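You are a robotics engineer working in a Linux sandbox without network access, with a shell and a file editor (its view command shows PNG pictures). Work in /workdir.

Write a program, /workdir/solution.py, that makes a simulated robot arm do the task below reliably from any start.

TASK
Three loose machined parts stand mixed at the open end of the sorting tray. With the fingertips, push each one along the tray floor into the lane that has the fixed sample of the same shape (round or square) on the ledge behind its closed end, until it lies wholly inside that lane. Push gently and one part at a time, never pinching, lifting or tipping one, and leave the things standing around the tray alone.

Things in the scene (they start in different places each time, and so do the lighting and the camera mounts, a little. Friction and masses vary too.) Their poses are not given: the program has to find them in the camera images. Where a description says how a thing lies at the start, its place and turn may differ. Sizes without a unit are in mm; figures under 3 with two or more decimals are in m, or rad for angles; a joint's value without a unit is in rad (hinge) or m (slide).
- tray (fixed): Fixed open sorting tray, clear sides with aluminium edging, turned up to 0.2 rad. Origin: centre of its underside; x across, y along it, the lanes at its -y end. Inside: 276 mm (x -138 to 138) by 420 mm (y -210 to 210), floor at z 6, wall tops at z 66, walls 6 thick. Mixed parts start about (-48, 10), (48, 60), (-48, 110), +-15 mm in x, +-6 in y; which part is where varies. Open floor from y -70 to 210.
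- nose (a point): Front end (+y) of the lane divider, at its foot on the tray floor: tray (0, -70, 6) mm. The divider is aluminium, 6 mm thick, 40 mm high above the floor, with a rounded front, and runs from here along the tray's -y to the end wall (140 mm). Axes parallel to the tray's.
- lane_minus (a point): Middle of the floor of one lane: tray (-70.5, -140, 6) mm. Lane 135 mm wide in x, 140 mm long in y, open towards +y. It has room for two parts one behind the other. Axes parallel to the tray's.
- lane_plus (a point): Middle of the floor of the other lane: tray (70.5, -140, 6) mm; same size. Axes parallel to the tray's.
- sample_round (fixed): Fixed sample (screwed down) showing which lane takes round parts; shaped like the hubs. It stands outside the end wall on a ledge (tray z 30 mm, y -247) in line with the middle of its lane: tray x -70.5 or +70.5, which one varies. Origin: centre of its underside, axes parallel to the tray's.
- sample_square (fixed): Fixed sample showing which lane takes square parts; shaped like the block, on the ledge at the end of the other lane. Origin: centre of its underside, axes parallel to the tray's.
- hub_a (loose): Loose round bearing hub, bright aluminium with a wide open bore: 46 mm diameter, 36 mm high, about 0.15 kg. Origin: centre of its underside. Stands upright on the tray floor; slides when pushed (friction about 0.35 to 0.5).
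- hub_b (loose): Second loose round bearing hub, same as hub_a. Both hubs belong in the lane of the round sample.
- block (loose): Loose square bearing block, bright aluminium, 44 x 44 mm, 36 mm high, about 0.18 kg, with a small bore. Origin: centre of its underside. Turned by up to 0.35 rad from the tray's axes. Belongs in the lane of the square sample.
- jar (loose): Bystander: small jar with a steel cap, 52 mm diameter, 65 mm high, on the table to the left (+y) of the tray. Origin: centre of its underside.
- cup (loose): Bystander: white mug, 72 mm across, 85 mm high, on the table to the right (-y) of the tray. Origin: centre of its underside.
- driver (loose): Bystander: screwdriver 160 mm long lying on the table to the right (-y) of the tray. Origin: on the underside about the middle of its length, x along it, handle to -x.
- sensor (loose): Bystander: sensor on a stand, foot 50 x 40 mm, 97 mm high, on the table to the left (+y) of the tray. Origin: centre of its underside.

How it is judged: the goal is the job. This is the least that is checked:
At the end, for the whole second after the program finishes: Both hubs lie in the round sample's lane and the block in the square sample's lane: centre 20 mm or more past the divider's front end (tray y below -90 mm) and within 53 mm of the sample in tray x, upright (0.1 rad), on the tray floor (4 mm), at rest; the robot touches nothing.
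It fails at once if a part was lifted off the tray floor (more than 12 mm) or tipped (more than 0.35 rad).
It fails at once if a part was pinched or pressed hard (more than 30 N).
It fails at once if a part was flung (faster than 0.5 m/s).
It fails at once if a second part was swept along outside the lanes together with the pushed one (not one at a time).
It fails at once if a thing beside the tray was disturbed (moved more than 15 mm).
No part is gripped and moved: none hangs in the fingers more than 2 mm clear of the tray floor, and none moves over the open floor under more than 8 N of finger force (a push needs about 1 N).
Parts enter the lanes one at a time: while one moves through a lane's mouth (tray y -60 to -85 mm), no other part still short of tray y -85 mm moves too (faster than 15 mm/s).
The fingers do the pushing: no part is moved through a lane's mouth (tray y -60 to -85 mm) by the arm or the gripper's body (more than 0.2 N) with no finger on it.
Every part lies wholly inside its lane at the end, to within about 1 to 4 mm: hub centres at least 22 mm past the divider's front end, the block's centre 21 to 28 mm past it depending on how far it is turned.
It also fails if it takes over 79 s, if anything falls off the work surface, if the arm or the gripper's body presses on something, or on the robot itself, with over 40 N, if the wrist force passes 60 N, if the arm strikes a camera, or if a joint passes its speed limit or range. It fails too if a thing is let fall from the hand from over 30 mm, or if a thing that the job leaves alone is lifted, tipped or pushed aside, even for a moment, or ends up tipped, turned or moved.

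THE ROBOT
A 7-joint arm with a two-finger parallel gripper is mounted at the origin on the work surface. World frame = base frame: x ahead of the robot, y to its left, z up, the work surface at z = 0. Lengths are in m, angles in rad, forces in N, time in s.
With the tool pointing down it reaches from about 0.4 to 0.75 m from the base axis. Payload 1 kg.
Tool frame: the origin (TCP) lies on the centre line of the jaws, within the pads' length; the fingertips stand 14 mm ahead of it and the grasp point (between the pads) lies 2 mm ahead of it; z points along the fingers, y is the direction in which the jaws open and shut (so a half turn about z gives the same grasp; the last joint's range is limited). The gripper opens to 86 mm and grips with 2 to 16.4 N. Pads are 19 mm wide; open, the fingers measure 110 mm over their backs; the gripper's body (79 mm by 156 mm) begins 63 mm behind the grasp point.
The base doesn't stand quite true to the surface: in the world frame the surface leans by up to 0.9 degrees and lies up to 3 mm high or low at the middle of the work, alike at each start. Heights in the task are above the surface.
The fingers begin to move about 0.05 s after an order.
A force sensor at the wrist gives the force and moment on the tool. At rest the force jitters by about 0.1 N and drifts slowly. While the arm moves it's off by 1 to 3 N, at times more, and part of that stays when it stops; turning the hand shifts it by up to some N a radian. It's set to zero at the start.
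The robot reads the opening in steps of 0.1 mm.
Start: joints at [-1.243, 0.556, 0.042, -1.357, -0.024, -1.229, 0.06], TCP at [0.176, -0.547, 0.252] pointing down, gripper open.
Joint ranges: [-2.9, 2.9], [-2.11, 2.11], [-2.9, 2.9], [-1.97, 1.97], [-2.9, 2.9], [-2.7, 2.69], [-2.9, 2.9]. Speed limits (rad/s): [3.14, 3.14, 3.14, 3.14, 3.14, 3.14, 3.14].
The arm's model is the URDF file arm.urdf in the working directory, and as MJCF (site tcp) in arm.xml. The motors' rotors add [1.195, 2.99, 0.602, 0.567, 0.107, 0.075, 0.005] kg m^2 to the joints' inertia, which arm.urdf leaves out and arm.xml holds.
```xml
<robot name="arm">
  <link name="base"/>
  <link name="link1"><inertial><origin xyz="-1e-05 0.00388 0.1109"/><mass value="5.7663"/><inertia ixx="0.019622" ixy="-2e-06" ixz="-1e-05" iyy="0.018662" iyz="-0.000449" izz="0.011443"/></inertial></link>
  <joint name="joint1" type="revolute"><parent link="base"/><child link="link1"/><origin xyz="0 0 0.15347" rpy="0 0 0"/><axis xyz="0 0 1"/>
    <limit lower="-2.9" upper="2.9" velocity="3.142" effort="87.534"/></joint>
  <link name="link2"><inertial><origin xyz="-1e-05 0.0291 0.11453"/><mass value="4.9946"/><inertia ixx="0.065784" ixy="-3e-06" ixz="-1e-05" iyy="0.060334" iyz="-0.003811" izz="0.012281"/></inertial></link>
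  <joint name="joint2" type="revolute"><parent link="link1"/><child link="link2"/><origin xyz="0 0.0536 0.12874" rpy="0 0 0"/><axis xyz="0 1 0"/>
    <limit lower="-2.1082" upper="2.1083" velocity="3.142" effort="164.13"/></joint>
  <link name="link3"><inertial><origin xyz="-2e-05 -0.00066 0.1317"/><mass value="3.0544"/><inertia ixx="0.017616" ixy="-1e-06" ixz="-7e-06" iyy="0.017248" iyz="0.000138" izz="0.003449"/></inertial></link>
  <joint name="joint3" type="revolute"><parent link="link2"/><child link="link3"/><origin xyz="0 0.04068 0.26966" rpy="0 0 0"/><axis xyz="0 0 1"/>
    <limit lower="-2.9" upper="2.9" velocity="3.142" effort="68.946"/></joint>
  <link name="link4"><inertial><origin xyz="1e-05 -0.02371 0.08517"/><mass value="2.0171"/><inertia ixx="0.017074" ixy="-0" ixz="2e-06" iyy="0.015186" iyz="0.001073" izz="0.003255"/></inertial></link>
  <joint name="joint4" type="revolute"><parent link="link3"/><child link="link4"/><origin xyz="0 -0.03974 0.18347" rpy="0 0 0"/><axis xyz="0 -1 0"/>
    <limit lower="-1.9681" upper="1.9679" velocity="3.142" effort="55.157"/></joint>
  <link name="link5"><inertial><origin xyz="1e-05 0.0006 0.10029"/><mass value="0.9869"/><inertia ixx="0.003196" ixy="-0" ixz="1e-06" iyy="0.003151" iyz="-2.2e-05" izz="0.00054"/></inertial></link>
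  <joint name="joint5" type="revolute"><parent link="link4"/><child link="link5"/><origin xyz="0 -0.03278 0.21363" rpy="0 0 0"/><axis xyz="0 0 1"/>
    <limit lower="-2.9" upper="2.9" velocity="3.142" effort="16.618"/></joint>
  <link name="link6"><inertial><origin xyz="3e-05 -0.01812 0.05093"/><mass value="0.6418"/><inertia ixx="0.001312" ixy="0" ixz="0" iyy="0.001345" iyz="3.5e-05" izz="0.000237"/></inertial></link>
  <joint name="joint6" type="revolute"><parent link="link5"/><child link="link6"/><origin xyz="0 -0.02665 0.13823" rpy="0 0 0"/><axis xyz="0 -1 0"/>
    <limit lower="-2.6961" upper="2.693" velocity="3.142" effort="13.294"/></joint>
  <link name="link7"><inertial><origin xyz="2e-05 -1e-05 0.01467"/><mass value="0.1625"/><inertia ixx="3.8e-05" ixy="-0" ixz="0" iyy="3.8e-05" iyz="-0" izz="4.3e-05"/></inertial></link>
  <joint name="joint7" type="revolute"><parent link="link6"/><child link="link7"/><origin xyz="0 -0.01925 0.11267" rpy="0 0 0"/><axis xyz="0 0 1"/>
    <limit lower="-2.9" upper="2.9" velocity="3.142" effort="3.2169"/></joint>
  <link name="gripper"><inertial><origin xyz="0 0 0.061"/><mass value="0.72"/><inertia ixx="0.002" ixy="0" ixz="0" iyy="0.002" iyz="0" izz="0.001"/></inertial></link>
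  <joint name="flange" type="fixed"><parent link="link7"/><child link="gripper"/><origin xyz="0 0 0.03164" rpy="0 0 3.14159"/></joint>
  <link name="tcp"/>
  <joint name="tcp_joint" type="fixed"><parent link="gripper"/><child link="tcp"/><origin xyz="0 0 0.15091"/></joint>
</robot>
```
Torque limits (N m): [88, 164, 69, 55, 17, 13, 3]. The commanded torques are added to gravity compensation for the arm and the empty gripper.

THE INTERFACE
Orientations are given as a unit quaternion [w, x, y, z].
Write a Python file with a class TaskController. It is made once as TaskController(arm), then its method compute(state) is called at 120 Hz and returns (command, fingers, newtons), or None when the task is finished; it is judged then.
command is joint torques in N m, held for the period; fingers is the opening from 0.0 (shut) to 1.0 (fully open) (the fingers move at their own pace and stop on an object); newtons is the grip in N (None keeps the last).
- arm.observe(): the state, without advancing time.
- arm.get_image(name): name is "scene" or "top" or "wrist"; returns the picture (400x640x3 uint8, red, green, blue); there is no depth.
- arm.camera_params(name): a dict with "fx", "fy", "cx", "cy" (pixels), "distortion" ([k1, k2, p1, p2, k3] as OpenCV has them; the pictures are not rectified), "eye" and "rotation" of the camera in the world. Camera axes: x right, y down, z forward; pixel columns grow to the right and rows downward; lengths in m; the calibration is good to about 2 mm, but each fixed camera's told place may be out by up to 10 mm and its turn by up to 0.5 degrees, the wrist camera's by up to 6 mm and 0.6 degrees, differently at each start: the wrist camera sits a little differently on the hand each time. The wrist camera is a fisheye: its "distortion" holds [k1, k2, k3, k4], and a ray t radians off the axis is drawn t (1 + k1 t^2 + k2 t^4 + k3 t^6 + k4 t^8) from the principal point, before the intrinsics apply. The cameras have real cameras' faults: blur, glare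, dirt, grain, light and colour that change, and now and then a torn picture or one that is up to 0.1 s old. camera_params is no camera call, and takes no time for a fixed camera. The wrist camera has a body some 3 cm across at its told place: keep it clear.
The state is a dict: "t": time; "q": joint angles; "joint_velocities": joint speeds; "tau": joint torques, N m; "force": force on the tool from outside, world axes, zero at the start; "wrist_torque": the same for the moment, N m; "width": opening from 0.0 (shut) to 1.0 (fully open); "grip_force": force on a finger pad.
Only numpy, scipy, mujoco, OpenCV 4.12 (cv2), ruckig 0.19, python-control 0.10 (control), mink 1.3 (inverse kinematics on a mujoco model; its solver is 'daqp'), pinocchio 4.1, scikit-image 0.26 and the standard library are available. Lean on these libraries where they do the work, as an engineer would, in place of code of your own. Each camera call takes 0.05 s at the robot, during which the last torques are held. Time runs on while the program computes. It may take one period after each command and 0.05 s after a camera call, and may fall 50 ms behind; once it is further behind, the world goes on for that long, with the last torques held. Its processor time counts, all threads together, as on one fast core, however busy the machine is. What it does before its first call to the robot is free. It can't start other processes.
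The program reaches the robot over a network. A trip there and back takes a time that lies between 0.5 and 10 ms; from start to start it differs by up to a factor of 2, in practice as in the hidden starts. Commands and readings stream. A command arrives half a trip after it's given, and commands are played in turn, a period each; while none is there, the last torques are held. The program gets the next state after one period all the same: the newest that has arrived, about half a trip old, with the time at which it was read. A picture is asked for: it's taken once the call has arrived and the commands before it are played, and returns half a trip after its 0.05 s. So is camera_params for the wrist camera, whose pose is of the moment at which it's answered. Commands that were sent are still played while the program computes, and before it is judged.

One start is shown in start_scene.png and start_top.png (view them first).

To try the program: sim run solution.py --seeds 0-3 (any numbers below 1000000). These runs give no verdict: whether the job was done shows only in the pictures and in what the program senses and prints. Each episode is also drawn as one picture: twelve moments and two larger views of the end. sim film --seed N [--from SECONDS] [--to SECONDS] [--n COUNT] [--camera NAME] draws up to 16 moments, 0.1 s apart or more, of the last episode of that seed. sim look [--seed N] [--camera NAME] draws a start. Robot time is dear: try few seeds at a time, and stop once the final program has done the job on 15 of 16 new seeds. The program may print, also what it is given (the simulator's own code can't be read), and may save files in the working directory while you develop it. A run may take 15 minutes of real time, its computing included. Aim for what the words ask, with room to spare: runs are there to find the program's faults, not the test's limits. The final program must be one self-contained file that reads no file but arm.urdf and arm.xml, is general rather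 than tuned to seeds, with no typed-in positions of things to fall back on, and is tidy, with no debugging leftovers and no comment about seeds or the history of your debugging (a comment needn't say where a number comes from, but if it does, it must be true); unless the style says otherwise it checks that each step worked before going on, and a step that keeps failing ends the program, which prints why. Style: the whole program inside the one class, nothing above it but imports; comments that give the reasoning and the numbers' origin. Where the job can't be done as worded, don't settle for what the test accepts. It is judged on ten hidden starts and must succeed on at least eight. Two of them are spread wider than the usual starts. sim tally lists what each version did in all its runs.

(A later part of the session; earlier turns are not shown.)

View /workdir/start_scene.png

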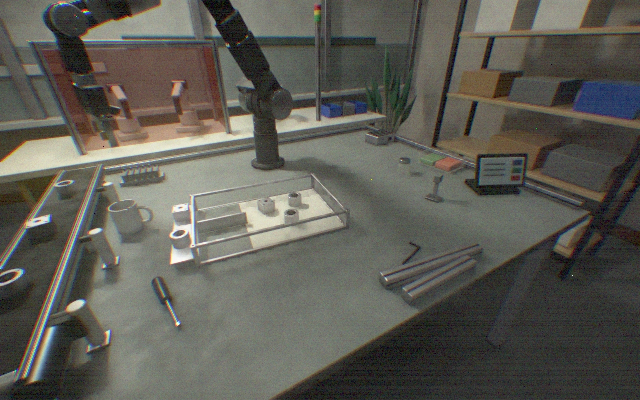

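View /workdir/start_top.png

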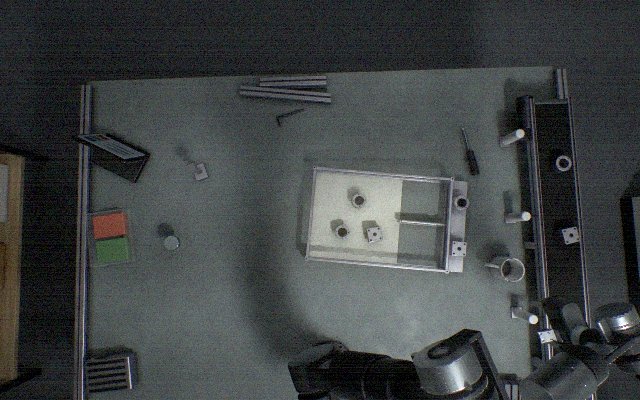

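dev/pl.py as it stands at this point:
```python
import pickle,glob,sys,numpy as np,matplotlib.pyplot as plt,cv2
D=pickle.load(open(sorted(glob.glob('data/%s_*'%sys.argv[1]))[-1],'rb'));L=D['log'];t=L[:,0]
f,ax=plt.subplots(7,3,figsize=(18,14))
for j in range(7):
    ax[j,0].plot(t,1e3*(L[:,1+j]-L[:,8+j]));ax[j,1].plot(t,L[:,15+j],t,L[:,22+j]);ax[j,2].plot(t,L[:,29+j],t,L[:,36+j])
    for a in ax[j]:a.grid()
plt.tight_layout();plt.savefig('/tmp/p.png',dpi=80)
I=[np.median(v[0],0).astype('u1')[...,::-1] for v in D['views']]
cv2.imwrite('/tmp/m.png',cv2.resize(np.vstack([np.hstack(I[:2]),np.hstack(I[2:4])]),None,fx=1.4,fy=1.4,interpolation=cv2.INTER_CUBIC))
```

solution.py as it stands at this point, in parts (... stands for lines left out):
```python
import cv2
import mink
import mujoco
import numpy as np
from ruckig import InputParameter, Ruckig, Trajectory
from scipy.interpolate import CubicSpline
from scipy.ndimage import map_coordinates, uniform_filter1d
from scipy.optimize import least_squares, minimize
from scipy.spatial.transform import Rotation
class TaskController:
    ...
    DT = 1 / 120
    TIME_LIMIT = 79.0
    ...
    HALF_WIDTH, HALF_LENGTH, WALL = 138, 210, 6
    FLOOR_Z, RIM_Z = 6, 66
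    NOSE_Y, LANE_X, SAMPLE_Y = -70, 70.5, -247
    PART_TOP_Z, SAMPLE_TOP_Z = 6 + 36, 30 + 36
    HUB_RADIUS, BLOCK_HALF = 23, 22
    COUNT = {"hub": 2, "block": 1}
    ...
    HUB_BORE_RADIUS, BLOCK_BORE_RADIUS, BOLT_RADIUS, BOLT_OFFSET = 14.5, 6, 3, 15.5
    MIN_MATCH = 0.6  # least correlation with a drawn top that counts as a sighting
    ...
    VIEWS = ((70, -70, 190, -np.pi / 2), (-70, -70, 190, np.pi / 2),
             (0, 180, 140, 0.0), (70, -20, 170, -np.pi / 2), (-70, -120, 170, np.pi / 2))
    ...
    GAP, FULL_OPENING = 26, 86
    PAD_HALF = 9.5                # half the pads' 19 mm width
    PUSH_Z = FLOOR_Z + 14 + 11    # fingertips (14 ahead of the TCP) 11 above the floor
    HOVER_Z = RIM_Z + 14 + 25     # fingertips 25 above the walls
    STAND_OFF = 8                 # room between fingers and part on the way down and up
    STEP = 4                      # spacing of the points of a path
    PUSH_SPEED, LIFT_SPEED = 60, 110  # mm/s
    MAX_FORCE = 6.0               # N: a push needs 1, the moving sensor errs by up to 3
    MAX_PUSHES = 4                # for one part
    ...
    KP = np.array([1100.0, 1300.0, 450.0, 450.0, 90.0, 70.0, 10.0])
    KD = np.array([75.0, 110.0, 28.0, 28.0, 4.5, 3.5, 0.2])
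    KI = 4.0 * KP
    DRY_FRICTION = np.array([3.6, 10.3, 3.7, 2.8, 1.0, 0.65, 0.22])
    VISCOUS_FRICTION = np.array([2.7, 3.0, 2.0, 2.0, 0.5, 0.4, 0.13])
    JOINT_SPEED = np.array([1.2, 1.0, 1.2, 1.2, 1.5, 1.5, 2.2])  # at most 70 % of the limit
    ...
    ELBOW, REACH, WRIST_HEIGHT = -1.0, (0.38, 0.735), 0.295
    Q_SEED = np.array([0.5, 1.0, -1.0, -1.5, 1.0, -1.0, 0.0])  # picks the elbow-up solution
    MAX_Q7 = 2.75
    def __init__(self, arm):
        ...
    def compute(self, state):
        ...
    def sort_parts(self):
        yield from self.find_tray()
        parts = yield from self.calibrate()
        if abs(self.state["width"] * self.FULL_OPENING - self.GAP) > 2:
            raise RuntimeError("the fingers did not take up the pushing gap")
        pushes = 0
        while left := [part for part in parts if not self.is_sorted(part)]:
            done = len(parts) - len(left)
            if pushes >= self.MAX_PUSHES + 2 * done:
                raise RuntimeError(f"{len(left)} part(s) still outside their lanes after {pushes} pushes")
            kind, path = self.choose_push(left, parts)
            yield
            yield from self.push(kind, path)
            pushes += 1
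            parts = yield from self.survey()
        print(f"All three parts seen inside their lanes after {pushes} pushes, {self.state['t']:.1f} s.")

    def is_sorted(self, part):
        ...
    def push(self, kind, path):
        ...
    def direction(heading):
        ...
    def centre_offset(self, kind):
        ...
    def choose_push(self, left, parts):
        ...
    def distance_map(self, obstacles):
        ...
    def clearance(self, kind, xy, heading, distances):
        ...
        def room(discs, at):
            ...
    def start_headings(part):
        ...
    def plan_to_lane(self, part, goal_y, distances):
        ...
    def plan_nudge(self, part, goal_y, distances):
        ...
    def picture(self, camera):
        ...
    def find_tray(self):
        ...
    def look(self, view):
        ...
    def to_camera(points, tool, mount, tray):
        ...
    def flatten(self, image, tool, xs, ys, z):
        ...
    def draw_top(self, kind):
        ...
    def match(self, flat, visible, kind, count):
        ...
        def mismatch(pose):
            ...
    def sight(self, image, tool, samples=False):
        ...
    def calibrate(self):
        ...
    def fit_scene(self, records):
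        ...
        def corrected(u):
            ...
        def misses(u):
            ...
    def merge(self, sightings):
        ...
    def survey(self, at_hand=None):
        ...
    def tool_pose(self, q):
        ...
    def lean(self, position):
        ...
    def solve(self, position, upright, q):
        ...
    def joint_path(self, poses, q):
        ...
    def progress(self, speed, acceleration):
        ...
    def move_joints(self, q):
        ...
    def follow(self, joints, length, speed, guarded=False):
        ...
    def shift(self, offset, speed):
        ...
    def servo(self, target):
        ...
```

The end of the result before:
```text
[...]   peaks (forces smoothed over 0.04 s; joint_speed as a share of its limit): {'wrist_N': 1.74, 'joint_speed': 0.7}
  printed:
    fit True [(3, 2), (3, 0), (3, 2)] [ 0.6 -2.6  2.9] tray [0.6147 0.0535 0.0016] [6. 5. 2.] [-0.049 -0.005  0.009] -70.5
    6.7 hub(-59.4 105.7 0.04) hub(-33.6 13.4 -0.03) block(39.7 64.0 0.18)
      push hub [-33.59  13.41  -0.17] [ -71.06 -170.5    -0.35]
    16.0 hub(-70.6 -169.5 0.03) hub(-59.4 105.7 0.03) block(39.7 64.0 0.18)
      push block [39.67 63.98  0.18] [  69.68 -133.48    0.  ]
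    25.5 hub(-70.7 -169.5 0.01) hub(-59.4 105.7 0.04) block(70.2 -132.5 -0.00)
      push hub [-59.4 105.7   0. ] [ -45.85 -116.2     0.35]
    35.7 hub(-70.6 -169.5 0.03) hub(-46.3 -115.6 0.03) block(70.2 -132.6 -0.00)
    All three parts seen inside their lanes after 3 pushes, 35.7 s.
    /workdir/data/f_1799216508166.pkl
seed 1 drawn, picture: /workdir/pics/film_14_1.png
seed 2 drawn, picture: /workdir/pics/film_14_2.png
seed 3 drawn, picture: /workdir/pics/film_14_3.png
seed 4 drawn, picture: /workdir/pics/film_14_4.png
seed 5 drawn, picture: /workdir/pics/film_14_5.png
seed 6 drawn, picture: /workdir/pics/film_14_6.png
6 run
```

```bash
cd /workdir; cat > dev/t5.py <<'E'
import sys;sys.path.insert(0,'.')
import solution
from solution import *
import pickle,glob
b=TaskController(None);rng=np.random.default_rng(0)
S=[];_m=solution.minimize
def mm(*a,**k):
    r=_m(*a,**k);S.append(-r.fun);return r
solution.minimize=mm
I=[]
for f in sorted(glob.glob('data/f_*'))[int(sys.argv[1]):]:
    D=pickle.load(open(f,'rb'));b.lens=D['lens'];b.mount=D['mount'];b.tray=D['tray']
    I.append(D['looks'][2][0])
    for k in (0,1,-1):
        im,tool,_,_=D['looks'][k];im=im.astype('f4');S.clear()
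        p=b.sight(im,tool)+b.sight(im,tool,True);sc=np.round(S,2)
        bad=cv2.GaussianBlur(im,(0,0),1.6)*.35+60+rng.normal(0,6,im.shape).astype('f4');S.clear()
        q=b.sight(bad,tool)+b.sight(bad,tool,True)
        print(f[-8:],k,len(p),sc,'| degraded',len(q),np.round(S,2),round(max([min(np.hypot(a[1]-c[1],a[2]-c[2]) for a in p) for c in q]+[0]),1))
I=(I+[I[0]*0]*8)[:8];cv2.imwrite('/tmp/m.png',np.vstack([np.hstack(I[k:k+2]) for k in range(0,8,2)]))
E
cat > dev/t6.py <<'E'
import sys;sys.path.insert(0,'.')
from solution import *
rng=np.random.default_rng(int(sys.argv[1]));W=1.5
class M(TaskController):
    def find_tray(s): yield
    def calibrate(s):
        for i in (0,2,1,3,4)[:3+2*(s.n%5==0)]: yield from s.go(s.VIEWS[i])
        return list(s.parts)
    def go(s,v):
        q=s.joint_path([v],s.Q_SEED)[0];q[6]=np.clip(q[6],-s.MAX_Q7,s.MAX_Q7);yield from s.move_joints(q)
        for _ in range(70): yield
    def move_joints(s,q):
        for x in super().move_joints(q): s.zmin=min(s.zmin,s.tool_pose(x)[1][2]);yield x
    def survey(s):
        yield from s.go(s.VIEWS[1]);return list(s.parts)
    def push(s,kind,path):
        yield from super().push(kind,path)
        i=[np.hypot(p[1]-path[0,0],p[2]-path[0,1])<1 for p in s.parts].index(True);s.parts[i]=(kind,*path[-1])
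for n in range(20):
    b=M(None);b.n=n;b.zmin=1;U=lambda:rng.choice([-1,1,rng.uniform(-1,1)])
    x,y,a=.54+.11*U(),.2*U(),.28*U();b.tray=(Rotation.from_euler('z',a).as_matrix(),np.array([x,y,0]))
    sg=rng.choice([-1,1]);b.lane={'hub':sg*70.5,'block':-sg*70.5}
    b.parts=[(str(kk),u+15*W*U(),v+6*W*U(),.35*W*U()) for kk,(u,v) in zip(rng.permutation(['hub','hub','block']),[(-48,10),(48,60),(-48,110)])]
    q=np.array([-1.243,0.566,0.042,-1.366,-0.024,-1.229,0.06]);t=0;vm=0;tilt=0;low=1;el=1;qm=np.zeros(7);am=0;v=np.zeros(7)
    while b.compute(dict(t=t,q=q,joint_velocities=b.v_ref,force=np.zeros(3),width=26/86)):
        q=b.q_ref;t+=1/120;vm=max(vm,abs(b.v_ref).max());am=max(am,abs(b.v_ref-v).max()*120);v=b.v_ref;R,p=b.tool_pose(q);tilt=max(tilt,np.arccos(-R[2,2]));qm=np.maximum(qm,abs(q));el=min(el,b.data.xpos[4][2])
        for c in ((40,78),(40,-78),(-40,78),(-40,-78)):
            w=(p+R@np.array([*c,-61])/1e3);u=(w-b.tray[1])@b.tray[0]
            if abs(u[0])>.13 or abs(u[1])>.2: low=min(low,w[2])
    print('   tray',np.round([x,y,a],2),'v %.1f a %.0f tilt %.2f zfree %.3f body %.3f elbow %.2f q4 %.2f q7 %.2f'%(vm,am,tilt,b.zmin,low,el,qm[3],qm[6]))
E
(python dev/t6.py 0 > /tmp/a0 & python dev/t6.py 1 > /tmp/a1 & python dev/t4.py 1.5 >/tmp/a2 & python dev/t5.py 0; wait); cat /tmp/a0 /tmp/a1 | paste - - | sed 's/All three parts seen inside their lanes//'; cat /tmp/a2
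```

View /tmp/m.png

View /tmp/p.png

```text
8781.pkl 0 5 [0.96 0.93 0.97 0.93 0.97] | degraded 5 [0.96 0.95 0.9  0.95 0.85] 0.3
8781.pkl 1 3 [0.97 0.96 0.97] | degraded 3 [0.97 0.97 0.93] 0.1
8781.pkl -1 5 [0.97 0.96 0.96 0.92 0.97] | degraded 5 [0.97 0.96 0.88 0.94 0.85] 0.3
8803.pkl 0 5 [0.94 0.91 0.97 0.91 0.98] | degraded 5 [0.92 0.86 0.77 0.92 0.76] 0.5
8803.pkl 1 3 [0.96 0.95 0.95] | degraded 3 [0.97 0.96 0.82] 0.3
8803.pkl -1 5 [0.95 0.94 0.97 0.9  0.98] | degraded 5 [0.95 0.93 0.83 0.91 0.72] 1.0
9233.pkl 0 5 [0.95 0.94 0.85 0.9  0.92] | degraded 4 [0.88 0.89 0.64 0.75] 1.2
9233.pkl 1 3 [0.94 0.81 0.96] | degraded 3 [0.89 0.71 0.75] 1.2
9233.pkl -1 5 [0.95 0.94 0.97 0.91 0.94] | degraded 4 [0.89 0.88 0.72 0.82] 1.2
0975.pkl 0 5 [0.94 0.93 0.97 0.67 0.97] | degraded 5 [0.9  0.87 0.74 0.9  0.71] 82.0
0975.pkl 1 3 [0.95 0.94 0.95] | degraded 3 [0.96 0.94 0.86] 0.3
0975.pkl -1 5 [0.96 0.94 0.96 0.89 0.97] | degraded 5 [0.95 0.93 0.83 0.91 0.77] 0.8
3913.pkl 0 5 [0.95 0.91 0.96 0.95 0.98] | degraded 5 [0.95 0.93 0.86 0.95 0.85] 0.6
3913.pkl 1 3 [0.96 0.94 0.98] | degraded 3 [0.97 0.96 0.93] 0.5
3913.pkl -1 5 [0.96 0.96 0.97 0.94 0.99] | degraded 5 [0.97 0.96 0.89 0.95 0.87] 0.2
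8166.pkl 0 5 [0.96 0.93 0.98 0.97 0.97] | degraded 5 [0.96 0.94 0.86 0.96 0.84] 0.8
8166.pkl 1 3 [0.97 0.96 0.98] | degraded 3 [0.97 0.97 0.94] 0.1
8166.pkl -1 5 [0.97 0.96 0.98 0.96 0.96] | degraded 5 [0.97 0.96 0.86 0.96 0.78] 0.5
0210.pkl 0 5 [0.94 0.94 0.92 0.94 0.95] | degraded 5 [0.91 0.89 0.72 0.84 0.66] 1.1
0210.pkl 1 3 [0.95 0.95 0.98] | degraded 3 [0.93 0.89 0.72] 0.9
0210.pkl -1 5 [0.96 0.95 0.96 0.92 0.94] | degraded 4 [0.93 0.91 0.86 0.66] 0.4
 after 3 pushes, 42.1 s.	   tray [ 0.65 -0.2  -0.28] v 2.2 a 5 tilt 0.11 zfree 0.105 body 0.092 elbow 0.37 q4 1.37 q7 2.75
 after 4 pushes, 43.0 s.	   tray [ 0.65 -0.2   0.08] v 2.2 a 5 tilt 0.18 zfree 0.105 body 0.092 elbow 0.37 q4 1.37 q7 2.61
 after 4 pushes, 44.2 s.	   tray [0.51 0.2  0.28] v 2.2 a 5 tilt 0.12 zfree 0.105 body 0.092 elbow 0.42 q4 1.70 q7 2.66
 after 3 pushes, 36.5 s.	   tray [ 0.43 -0.04 -0.28] v 2.2 a 5 tilt 0.17 zfree 0.105 body 0.092 elbow 0.46 q4 1.92 q7 2.61
 after 3 pushes, 37.0 s.	   tray [0.43 0.2  0.28] v 2.2 a 5 tilt 0.14 zfree 0.105 body 0.092 elbow 0.45 q4 1.90 q7 2.62
 after 4 pushes, 47.6 s.	   tray [ 0.63 -0.2   0.28] v 2.2 a 5 tilt 0.21 zfree 0.105 body 0.092 elbow 0.37 q4 1.49 q7 2.32
 after 3 pushes, 36.5 s.	   tray [ 0.65 -0.17 -0.28] v 2.2 a 5 tilt 0.08 zfree 0.105 body 0.092 elbow 0.37 q4 1.37 q7 2.75
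 after 3 pushes, 37.1 s.	   tray [0.57 0.2  0.28] v 2.2 a 5 tilt 0.11 zfree 0.105 body 0.092 elbow 0.39 q4 1.49 q7 2.73
 after 4 pushes, 44.4 s.	   tray [ 0.64 -0.2   0.28] v 2.2 a 5 tilt 0.21 zfree 0.105 body 0.092 elbow 0.37 q4 1.37 q7 2.31
 after 3 pushes, 37.9 s.	   tray [0.58 0.2  0.14] v 2.2 a 5 tilt 0.11 zfree 0.105 body 0.092 elbow 0.39 q4 1.53 q7 2.75
 after 3 pushes, 41.6 s.	   tray [ 0.65 -0.2   0.28] v 2.2 a 5 tilt 0.32 zfree 0.105 body 0.092 elbow 0.36 q4 1.37 q7 2.53
 after 3 pushes, 37.6 s.	   tray [ 0.43 -0.2   0.28] v 2.2 a 5 tilt 0.16 zfree 0.105 body 0.092 elbow 0.44 q4 1.92 q7 1.92
 after 3 pushes, 37.8 s.	   tray [0.43 0.2  0.17] v 2.2 a 5 tilt 0.14 zfree 0.105 body 0.092 elbow 0.45 q4 1.90 q7 2.71
 after 3 pushes, 36.9 s.	   tray [ 0.54 -0.2  -0.23] v 2.2 a 5 tilt 0.11 zfree 0.105 body 0.092 elbow 0.40 q4 1.54 q7 2.53
 after 3 pushes, 36.4 s.	   tray [ 0.43  0.19 -0.28] v 2.2 a 5 tilt 0.19 zfree 0.105 body 0.092 elbow 0.44 q4 1.92 q7 2.75
 after 3 pushes, 43.1 s.	   tray [ 0.65 -0.2   0.28] v 2.2 a 5 tilt 0.21 zfree 0.105 body 0.092 elbow 0.37 q4 1.37 q7 2.72
 after 3 pushes, 37.9 s.	   tray [ 0.6   0.2  -0.28] v 2.2 a 5 tilt 0.11 zfree 0.105 body 0.092 elbow 0.38 q4 1.50 q7 2.75
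 after 3 pushes, 37.1 s.	   tray [ 0.43  0.2  -0.28] v 2.2 a 5 tilt 0.15 zfree 0.105 body 0.092 elbow 0.44 q4 1.91 q7 2.75
 after 3 pushes, 36.6 s.	   tray [ 0.65  0.2  -0.28] v 2.2 a 5 tilt 0.24 zfree 0.105 body 0.092 elbow 0.37 q4 1.38 q7 2.75
 after 3 pushes, 35.7 s.	   tray [0.65 0.2  0.28] v 2.2 a 5 tilt 0.08 zfree 0.105 body 0.092 elbow 0.37 q4 1.37 q7 2.75
 after 3 pushes, 42.3 s.	   tray [ 0.54 -0.14 -0.28] v 2.2 a 5 tilt 0.12 zfree 0.105 body 0.092 elbow 0.42 q4 1.68 q7 2.69
 after 3 pushes, 36.7 s.	   tray [0.43 0.2  0.28] v 2.2 a 5 tilt 0.14 zfree 0.105 body 0.092 elbow 0.45 q4 1.84 q7 2.63
 after 3 pushes, 36.4 s.	   tray [0.65 0.2  0.05] v 2.2 a 5 tilt 0.16 zfree 0.105 body 0.092 elbow 0.37 q4 1.37 q7 2.75
 after 3 pushes, 36.4 s.	   tray [ 0.65 -0.2  -0.28] v 2.2 a 5 tilt 0.12 zfree 0.105 body 0.092 elbow 0.37 q4 1.37 q7 2.75
 after 3 pushes, 38.2 s.	   tray [ 0.62 -0.2  -0.28] v 2.2 a 5 tilt 0.08 zfree 0.105 body 0.092 elbow 0.37 q4 1.37 q7 2.75
 after 3 pushes, 42.0 s.	   tray [ 0.43  0.06 -0.04] v 2.2 a 5 tilt 0.14 zfree 0.105 body 0.092 elbow 0.47 q4 1.91 q7 2.67
 after 3 pushes, 36.0 s.	   tray [ 0.65 -0.2   0.28] v 2.2 a 5 tilt 0.29 zfree 0.105 body 0.092 elbow 0.37 q4 1.37 q7 2.71
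 after 3 pushes, 36.5 s.	   tray [ 0.63  0.   -0.28] v 2.2 a 5 tilt 0.10 zfree 0.105 body 0.092 elbow 0.38 q4 1.46 q7 2.75
 after 3 pushes, 35.8 s.	   tray [ 0.43 -0.2  -0.06] v 2.2 a 5 tilt 0.13 zfree 0.105 body 0.092 elbow 0.43 q4 1.86 q7 2.63
 after 3 pushes, 36.8 s.	   tray [0.43 0.2  0.28] v 2.2 a 5 tilt 0.14 zfree 0.105 body 0.092 elbow 0.46 q4 1.90 q7 2.67
 after 3 pushes, 42.5 s.	   tray [ 0.51  0.2  -0.28] v 2.2 a 5 tilt 0.13 zfree 0.105 body 0.092 elbow 0.40 q4 1.76 q7 2.75
 after 3 pushes, 37.6 s.	   tray [0.65 0.2  0.04] v 2.2 a 5 tilt 0.17 zfree 0.105 body 0.091 elbow 0.37 q4 1.37 q7 2.75
 after 3 pushes, 35.7 s.	   tray [0.65 0.14 0.25] v 2.2 a 5 tilt 0.08 zfree 0.105 body 0.092 elbow 0.37 q4 1.37 q7 2.75
 after 3 pushes, 35.8 s.	   tray [ 0.43  0.2  -0.28] v 2.2 a 5 tilt 0.21 zfree 0.105 body 0.092 elbow 0.45 q4 1.92 q7 2.75
 after 3 pushes, 36.1 s.	   tray [ 0.65 -0.2   0.07] v 2.2 a 5 tilt 0.18 zfree 0.105 body 0.092 elbow 0.37 q4 1.37 q7 2.65
 after 3 pushes, 43.1 s.	   tray [ 0.57 -0.06  0.28] v 2.2 a 5 tilt 0.11 zfree 0.105 body 0.092 elbow 0.40 q4 1.51 q7 2.54
 after 3 pushes, 37.0 s.	   tray [0.43 0.2  0.28] v 2.2 a 5 tilt 0.14 zfree 0.105 body 0.092 elbow 0.45 q4 1.88 q7 2.62
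 after 3 pushes, 36.4 s.	   tray [ 0.43 -0.2   0.14] v 2.2 a 5 tilt 0.13 zfree 0.105 body 0.092 elbow 0.44 q4 1.91 q7 2.03
 after 5 pushes, 49.0 s.	   tray [0.65 0.2  0.28] v 2.2 a 5 tilt 0.11 zfree 0.105 body 0.092 elbow 0.37 q4 1.37 q7 2.75
 after 3 pushes, 37.1 s.	   tray [ 0.43  0.2  -0.04] v 2.2 a 5 tilt 0.14 zfree 0.105 body 0.092 elbow 0.44 q4 1.91 q7 2.75
[  0   0   0 132  18] [ 6.         11.93744726 16.         17.        ] [0.03176522 0.05067949 0.38367367]
/workdir/dev/t6.py:26: RuntimeWarning: invalid value encountered in arccos
  q=b.q_ref;t+=1/120;vm=max(vm,abs(b.v_ref).max());am=max(am,abs(b.v_ref-v).max()*120);v=b.v_ref;R,p=b.tool_pose(q);tilt=max(tilt,np.arccos(-R[2,2]));qm=np.maximum(qm,abs(q));el=min(el,b.data.xpos[4][2])
/workdir/dev/t6.py:26: RuntimeWarning: invalid value encountered in arccos
  q=b.q_ref;t+=1/120;vm=max(vm,abs(b.v_ref).max());am=max(am,abs(b.v_ref-v).max()*120);v=b.v_ref;R,p=b.tool_pose(q);tilt=max(tilt,np.arccos(-R[2,2]));qm=np.maximum(qm,abs(q));el=min(el,b.data.xpos[4][2])
```

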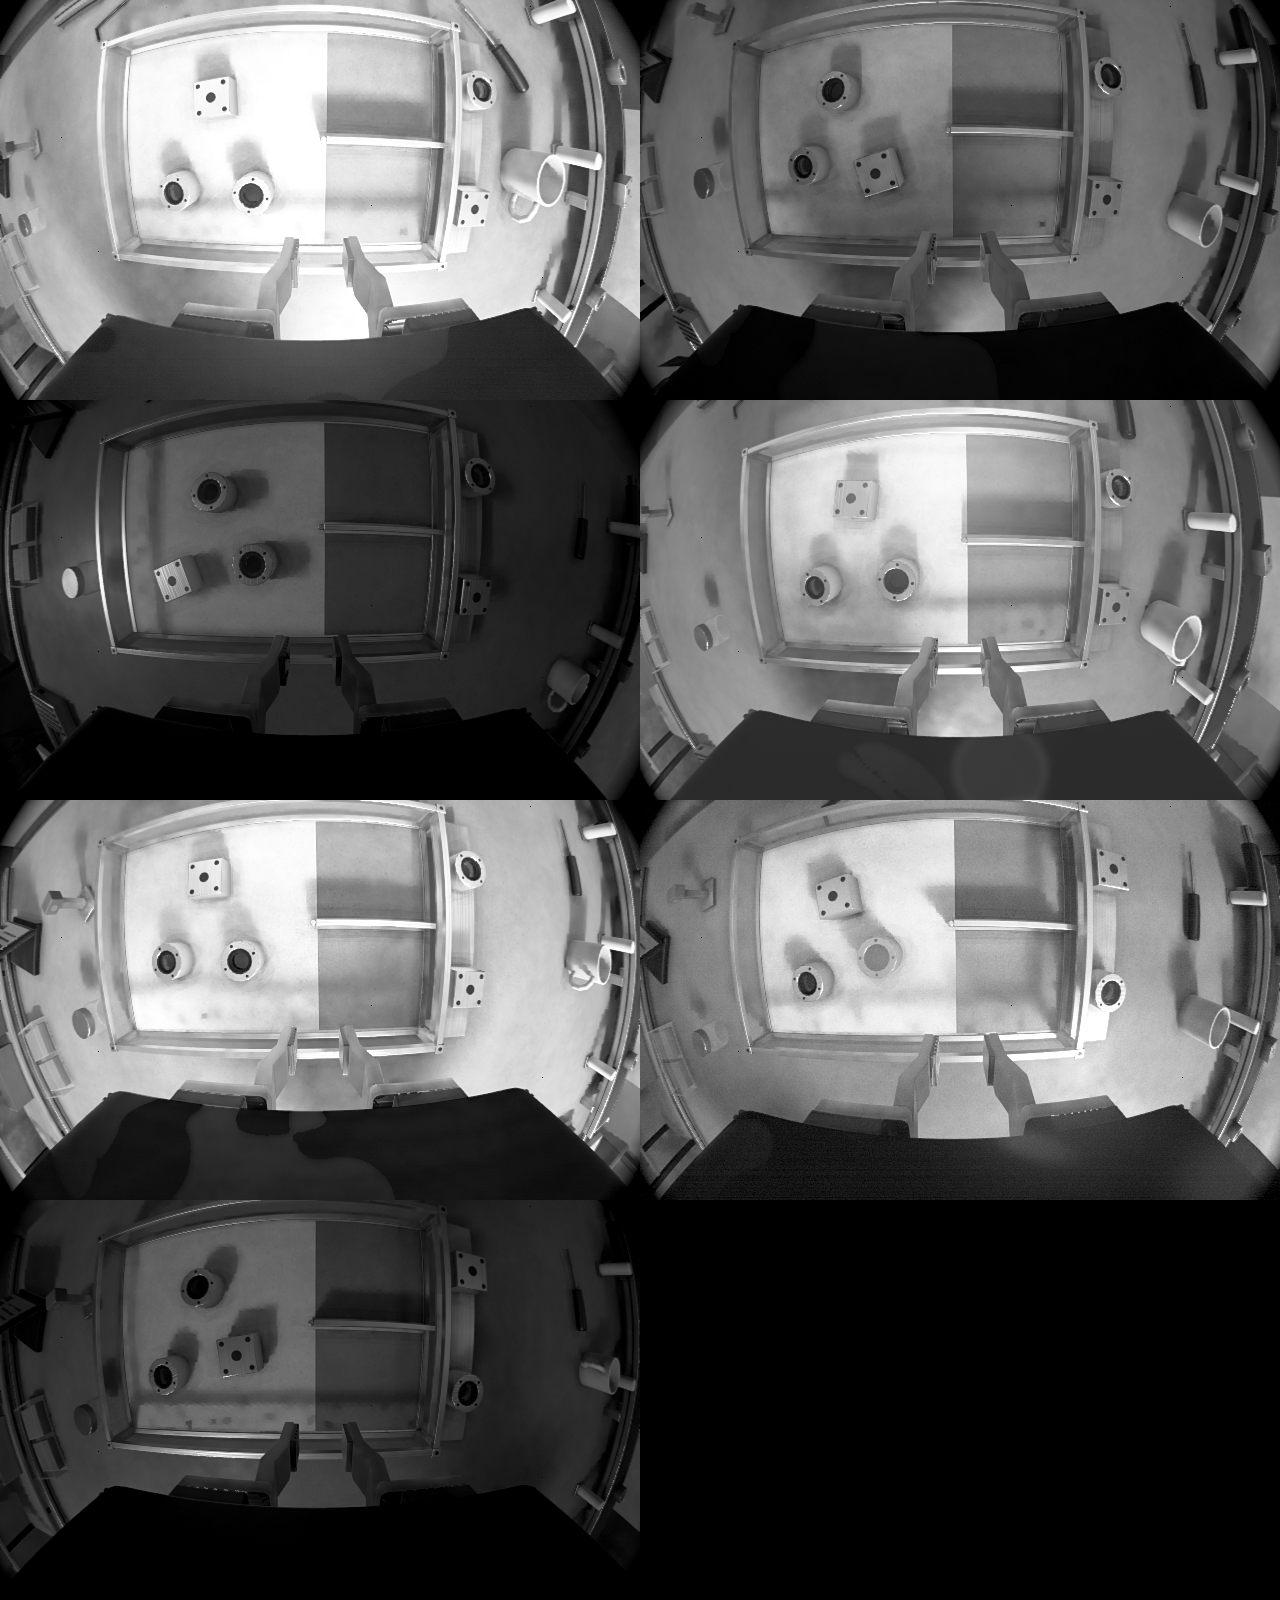

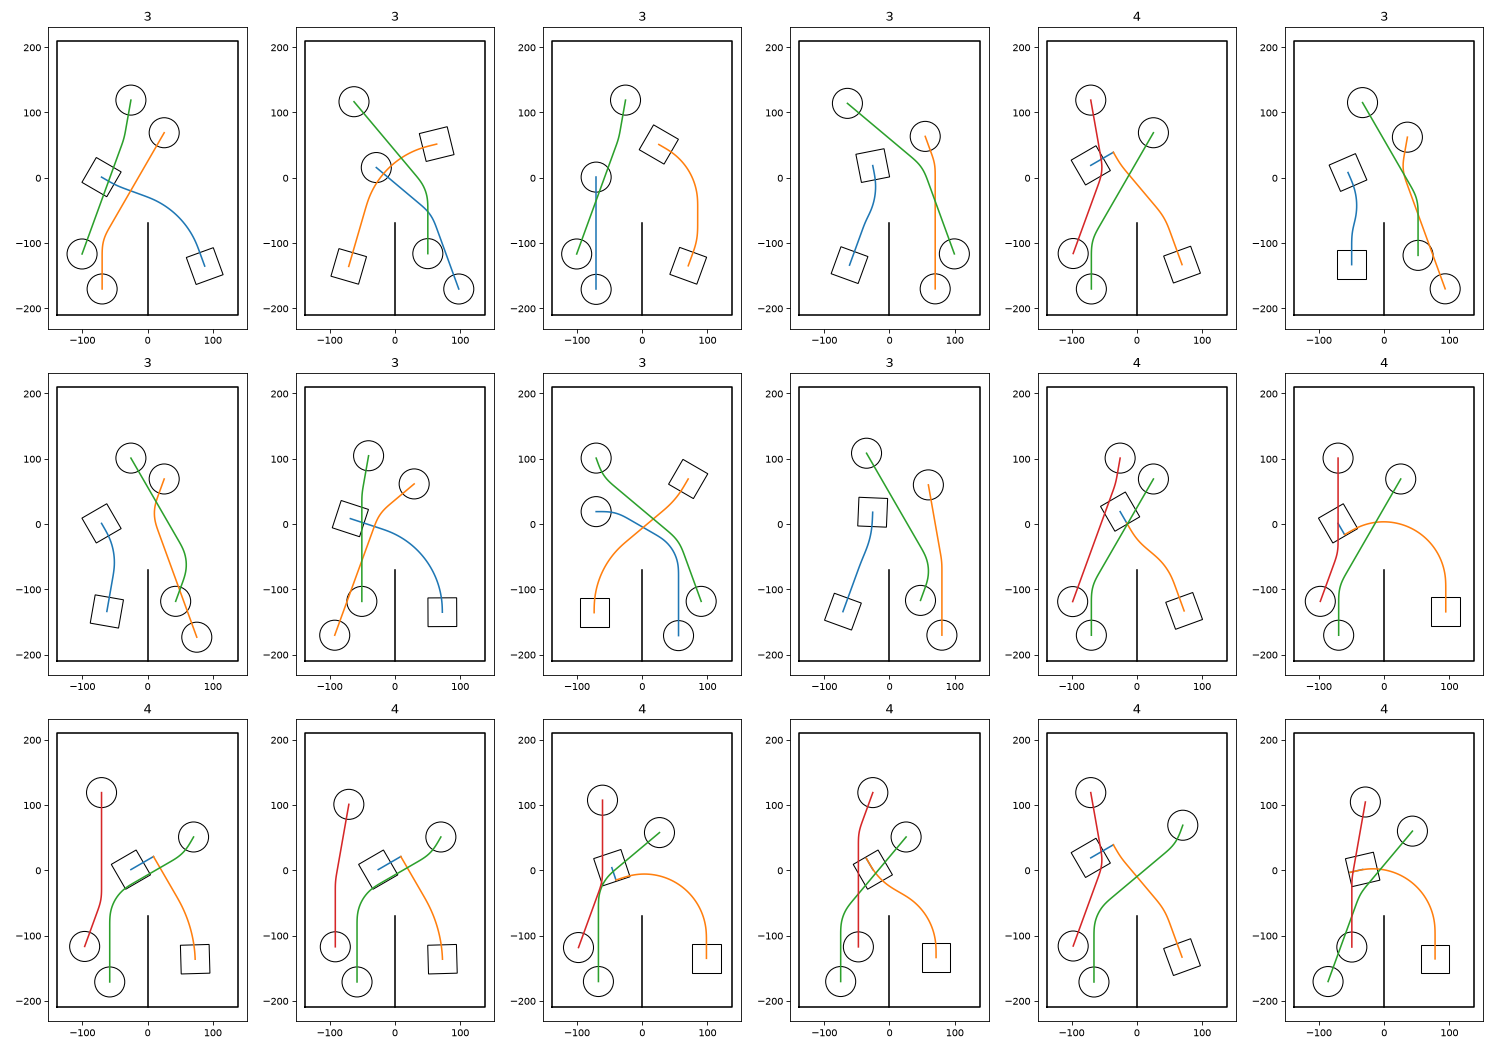

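```bash
cd /workdir; cat > dev/t7.py <<'E'
import sys;sys.path.insert(0,'.')
import solution
from solution import *
import pickle,glob
b=TaskController(None)
S=[];_m=solution.minimize
def mm(*a,**k):
    r=_m(*a,**k);S.append((round(-r.fun,2),int(r.x[0]),int(r.x[1])));return r
solution.minimize=mm
D=pickle.load(open(glob.glob('data/f_*0975.pkl')[0],'rb'));b.lens=D['lens'];b.mount=D['mount'];b.tray=D['tray']
im,tool,_,_=D['looks'][0];im=im.astype('f4')
f,v=b.flatten(im,tool,np.arange(-148,149),np.arange(-307,-186),66);b.match(f,v,'hub',3);print(S)
cv2.imwrite('/tmp/m.png',np.vstack([cv2.resize(f,(1280,520)),cv2.resize(im,(1280,800))]).clip(0,255).astype('u1'))
b.MIN_MATCH=.4
for fn in sorted(glob.glob('data/f_*')):
    D=pickle.load(open(fn,'rb'));b.lens=D['lens'];b.mount=D['mount'];b.tray=D['tray'];o=[]
    for im,tool,_,_ in D['looks'][:5]:
        f,v=b.flatten(im.astype('f4'),tool,np.arange(-148,149),np.arange(-220,221),42)
        S.clear();b.match(f,v,'hub',3);h=S[2:];S.clear();b.match(f,v,'block',2);o.append((h,S[1:]))
    print(str(o).replace('np.float64',''))
E
python dev/t7.py
```

View /tmp/m.png

```text
[(np.float64(0.67), 297, 40), (np.float64(0.89), 218, 60), (np.float64(0.57), 84, -6)]
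[([((0.66), 85, 136)], [((0.51), 46, 57)]), ([((0.58), 84, 297)], [((0.4), 84, 266)]), ([((0.63), 83, 138)], [((0.34), 298, 429)]), ([((0.63), 82, 136)], [((0.47), 44, 55)]), ([((0.61), 40, 23)], [((0.36), 297, 428)])]
[([((0.45), 4, 433)], [((0.42), 85, 400)]), ([((0.62), 100, 423)], [((0.35), 124, 443)]), ([((0.66), 40, 135)], [((0.41), 86, 401)]), ([((0.68), 41, 136)], [((0.37), 12, 202)]), ([((0.61), 41, 136)], [((0.38), 12, 202)])]
[([((0.65), 105, 282)], [((0.29), 297, 190)]), ([((0.63), 107, 297)], [((0.37), 104, 371)]), ([((0.62), 192, 235)], [((0.26), 1, 197)]), ([((0.58), 214, 348)], [((0.29), 2, 185)]), ([((0.61), 189, 68)], [((0.3), 2, 185)])]
[([((0.61), 85, 134)], [((0.47), 54, 81)]), ([((0.62), 245, 287)], [((0.35), 293, 429)]), ([((0.58), 84, 135)], [((0.47), 54, 79)]), ([((0.64), 80, 174)], [((0.43), 52, 78)]), ([((0.63), 80, 174)], [((0.23), 1, 179)])]
[([((0.62), 302, 201)], [((0.45), 52, 320)]), ([((0.4), 5, 443)], [((0.34), 266, 428)]), ([((0.69), 98, 418)], [((0.41), 12, 207)]), ([((0.64), 40, 26)], [((0.38), 10, 136)]), ([((0.66), 40, 26)], [((0.37), 10, 136)])]
[([((0.65), 75, 132)], [((0.28), 295, 188)]), ([((0.44), 0, 439)], [((0.21), 0, 435)]), ([((0.58), 165, 23)], [((0.33), 78, 58)]), ([((0.6), 165, 23)], [((0.35), 34, 136)]), ([((0.62), 255, 25)], [((0.35), 70, 211)])]
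[([((0.65), 121, 301)], [((0.38), 270, 20)]), ([((0.58), 279, 315)], [((0.4), 70, 225)]), ([((0.58), 64, 131)], [((0.38), 1, 171)]), ([((0.58), 64, 133)], [((0.38), 6, 178)]), ([((0.62), 118, 300)], [((0.38), 6, 176)])]
```

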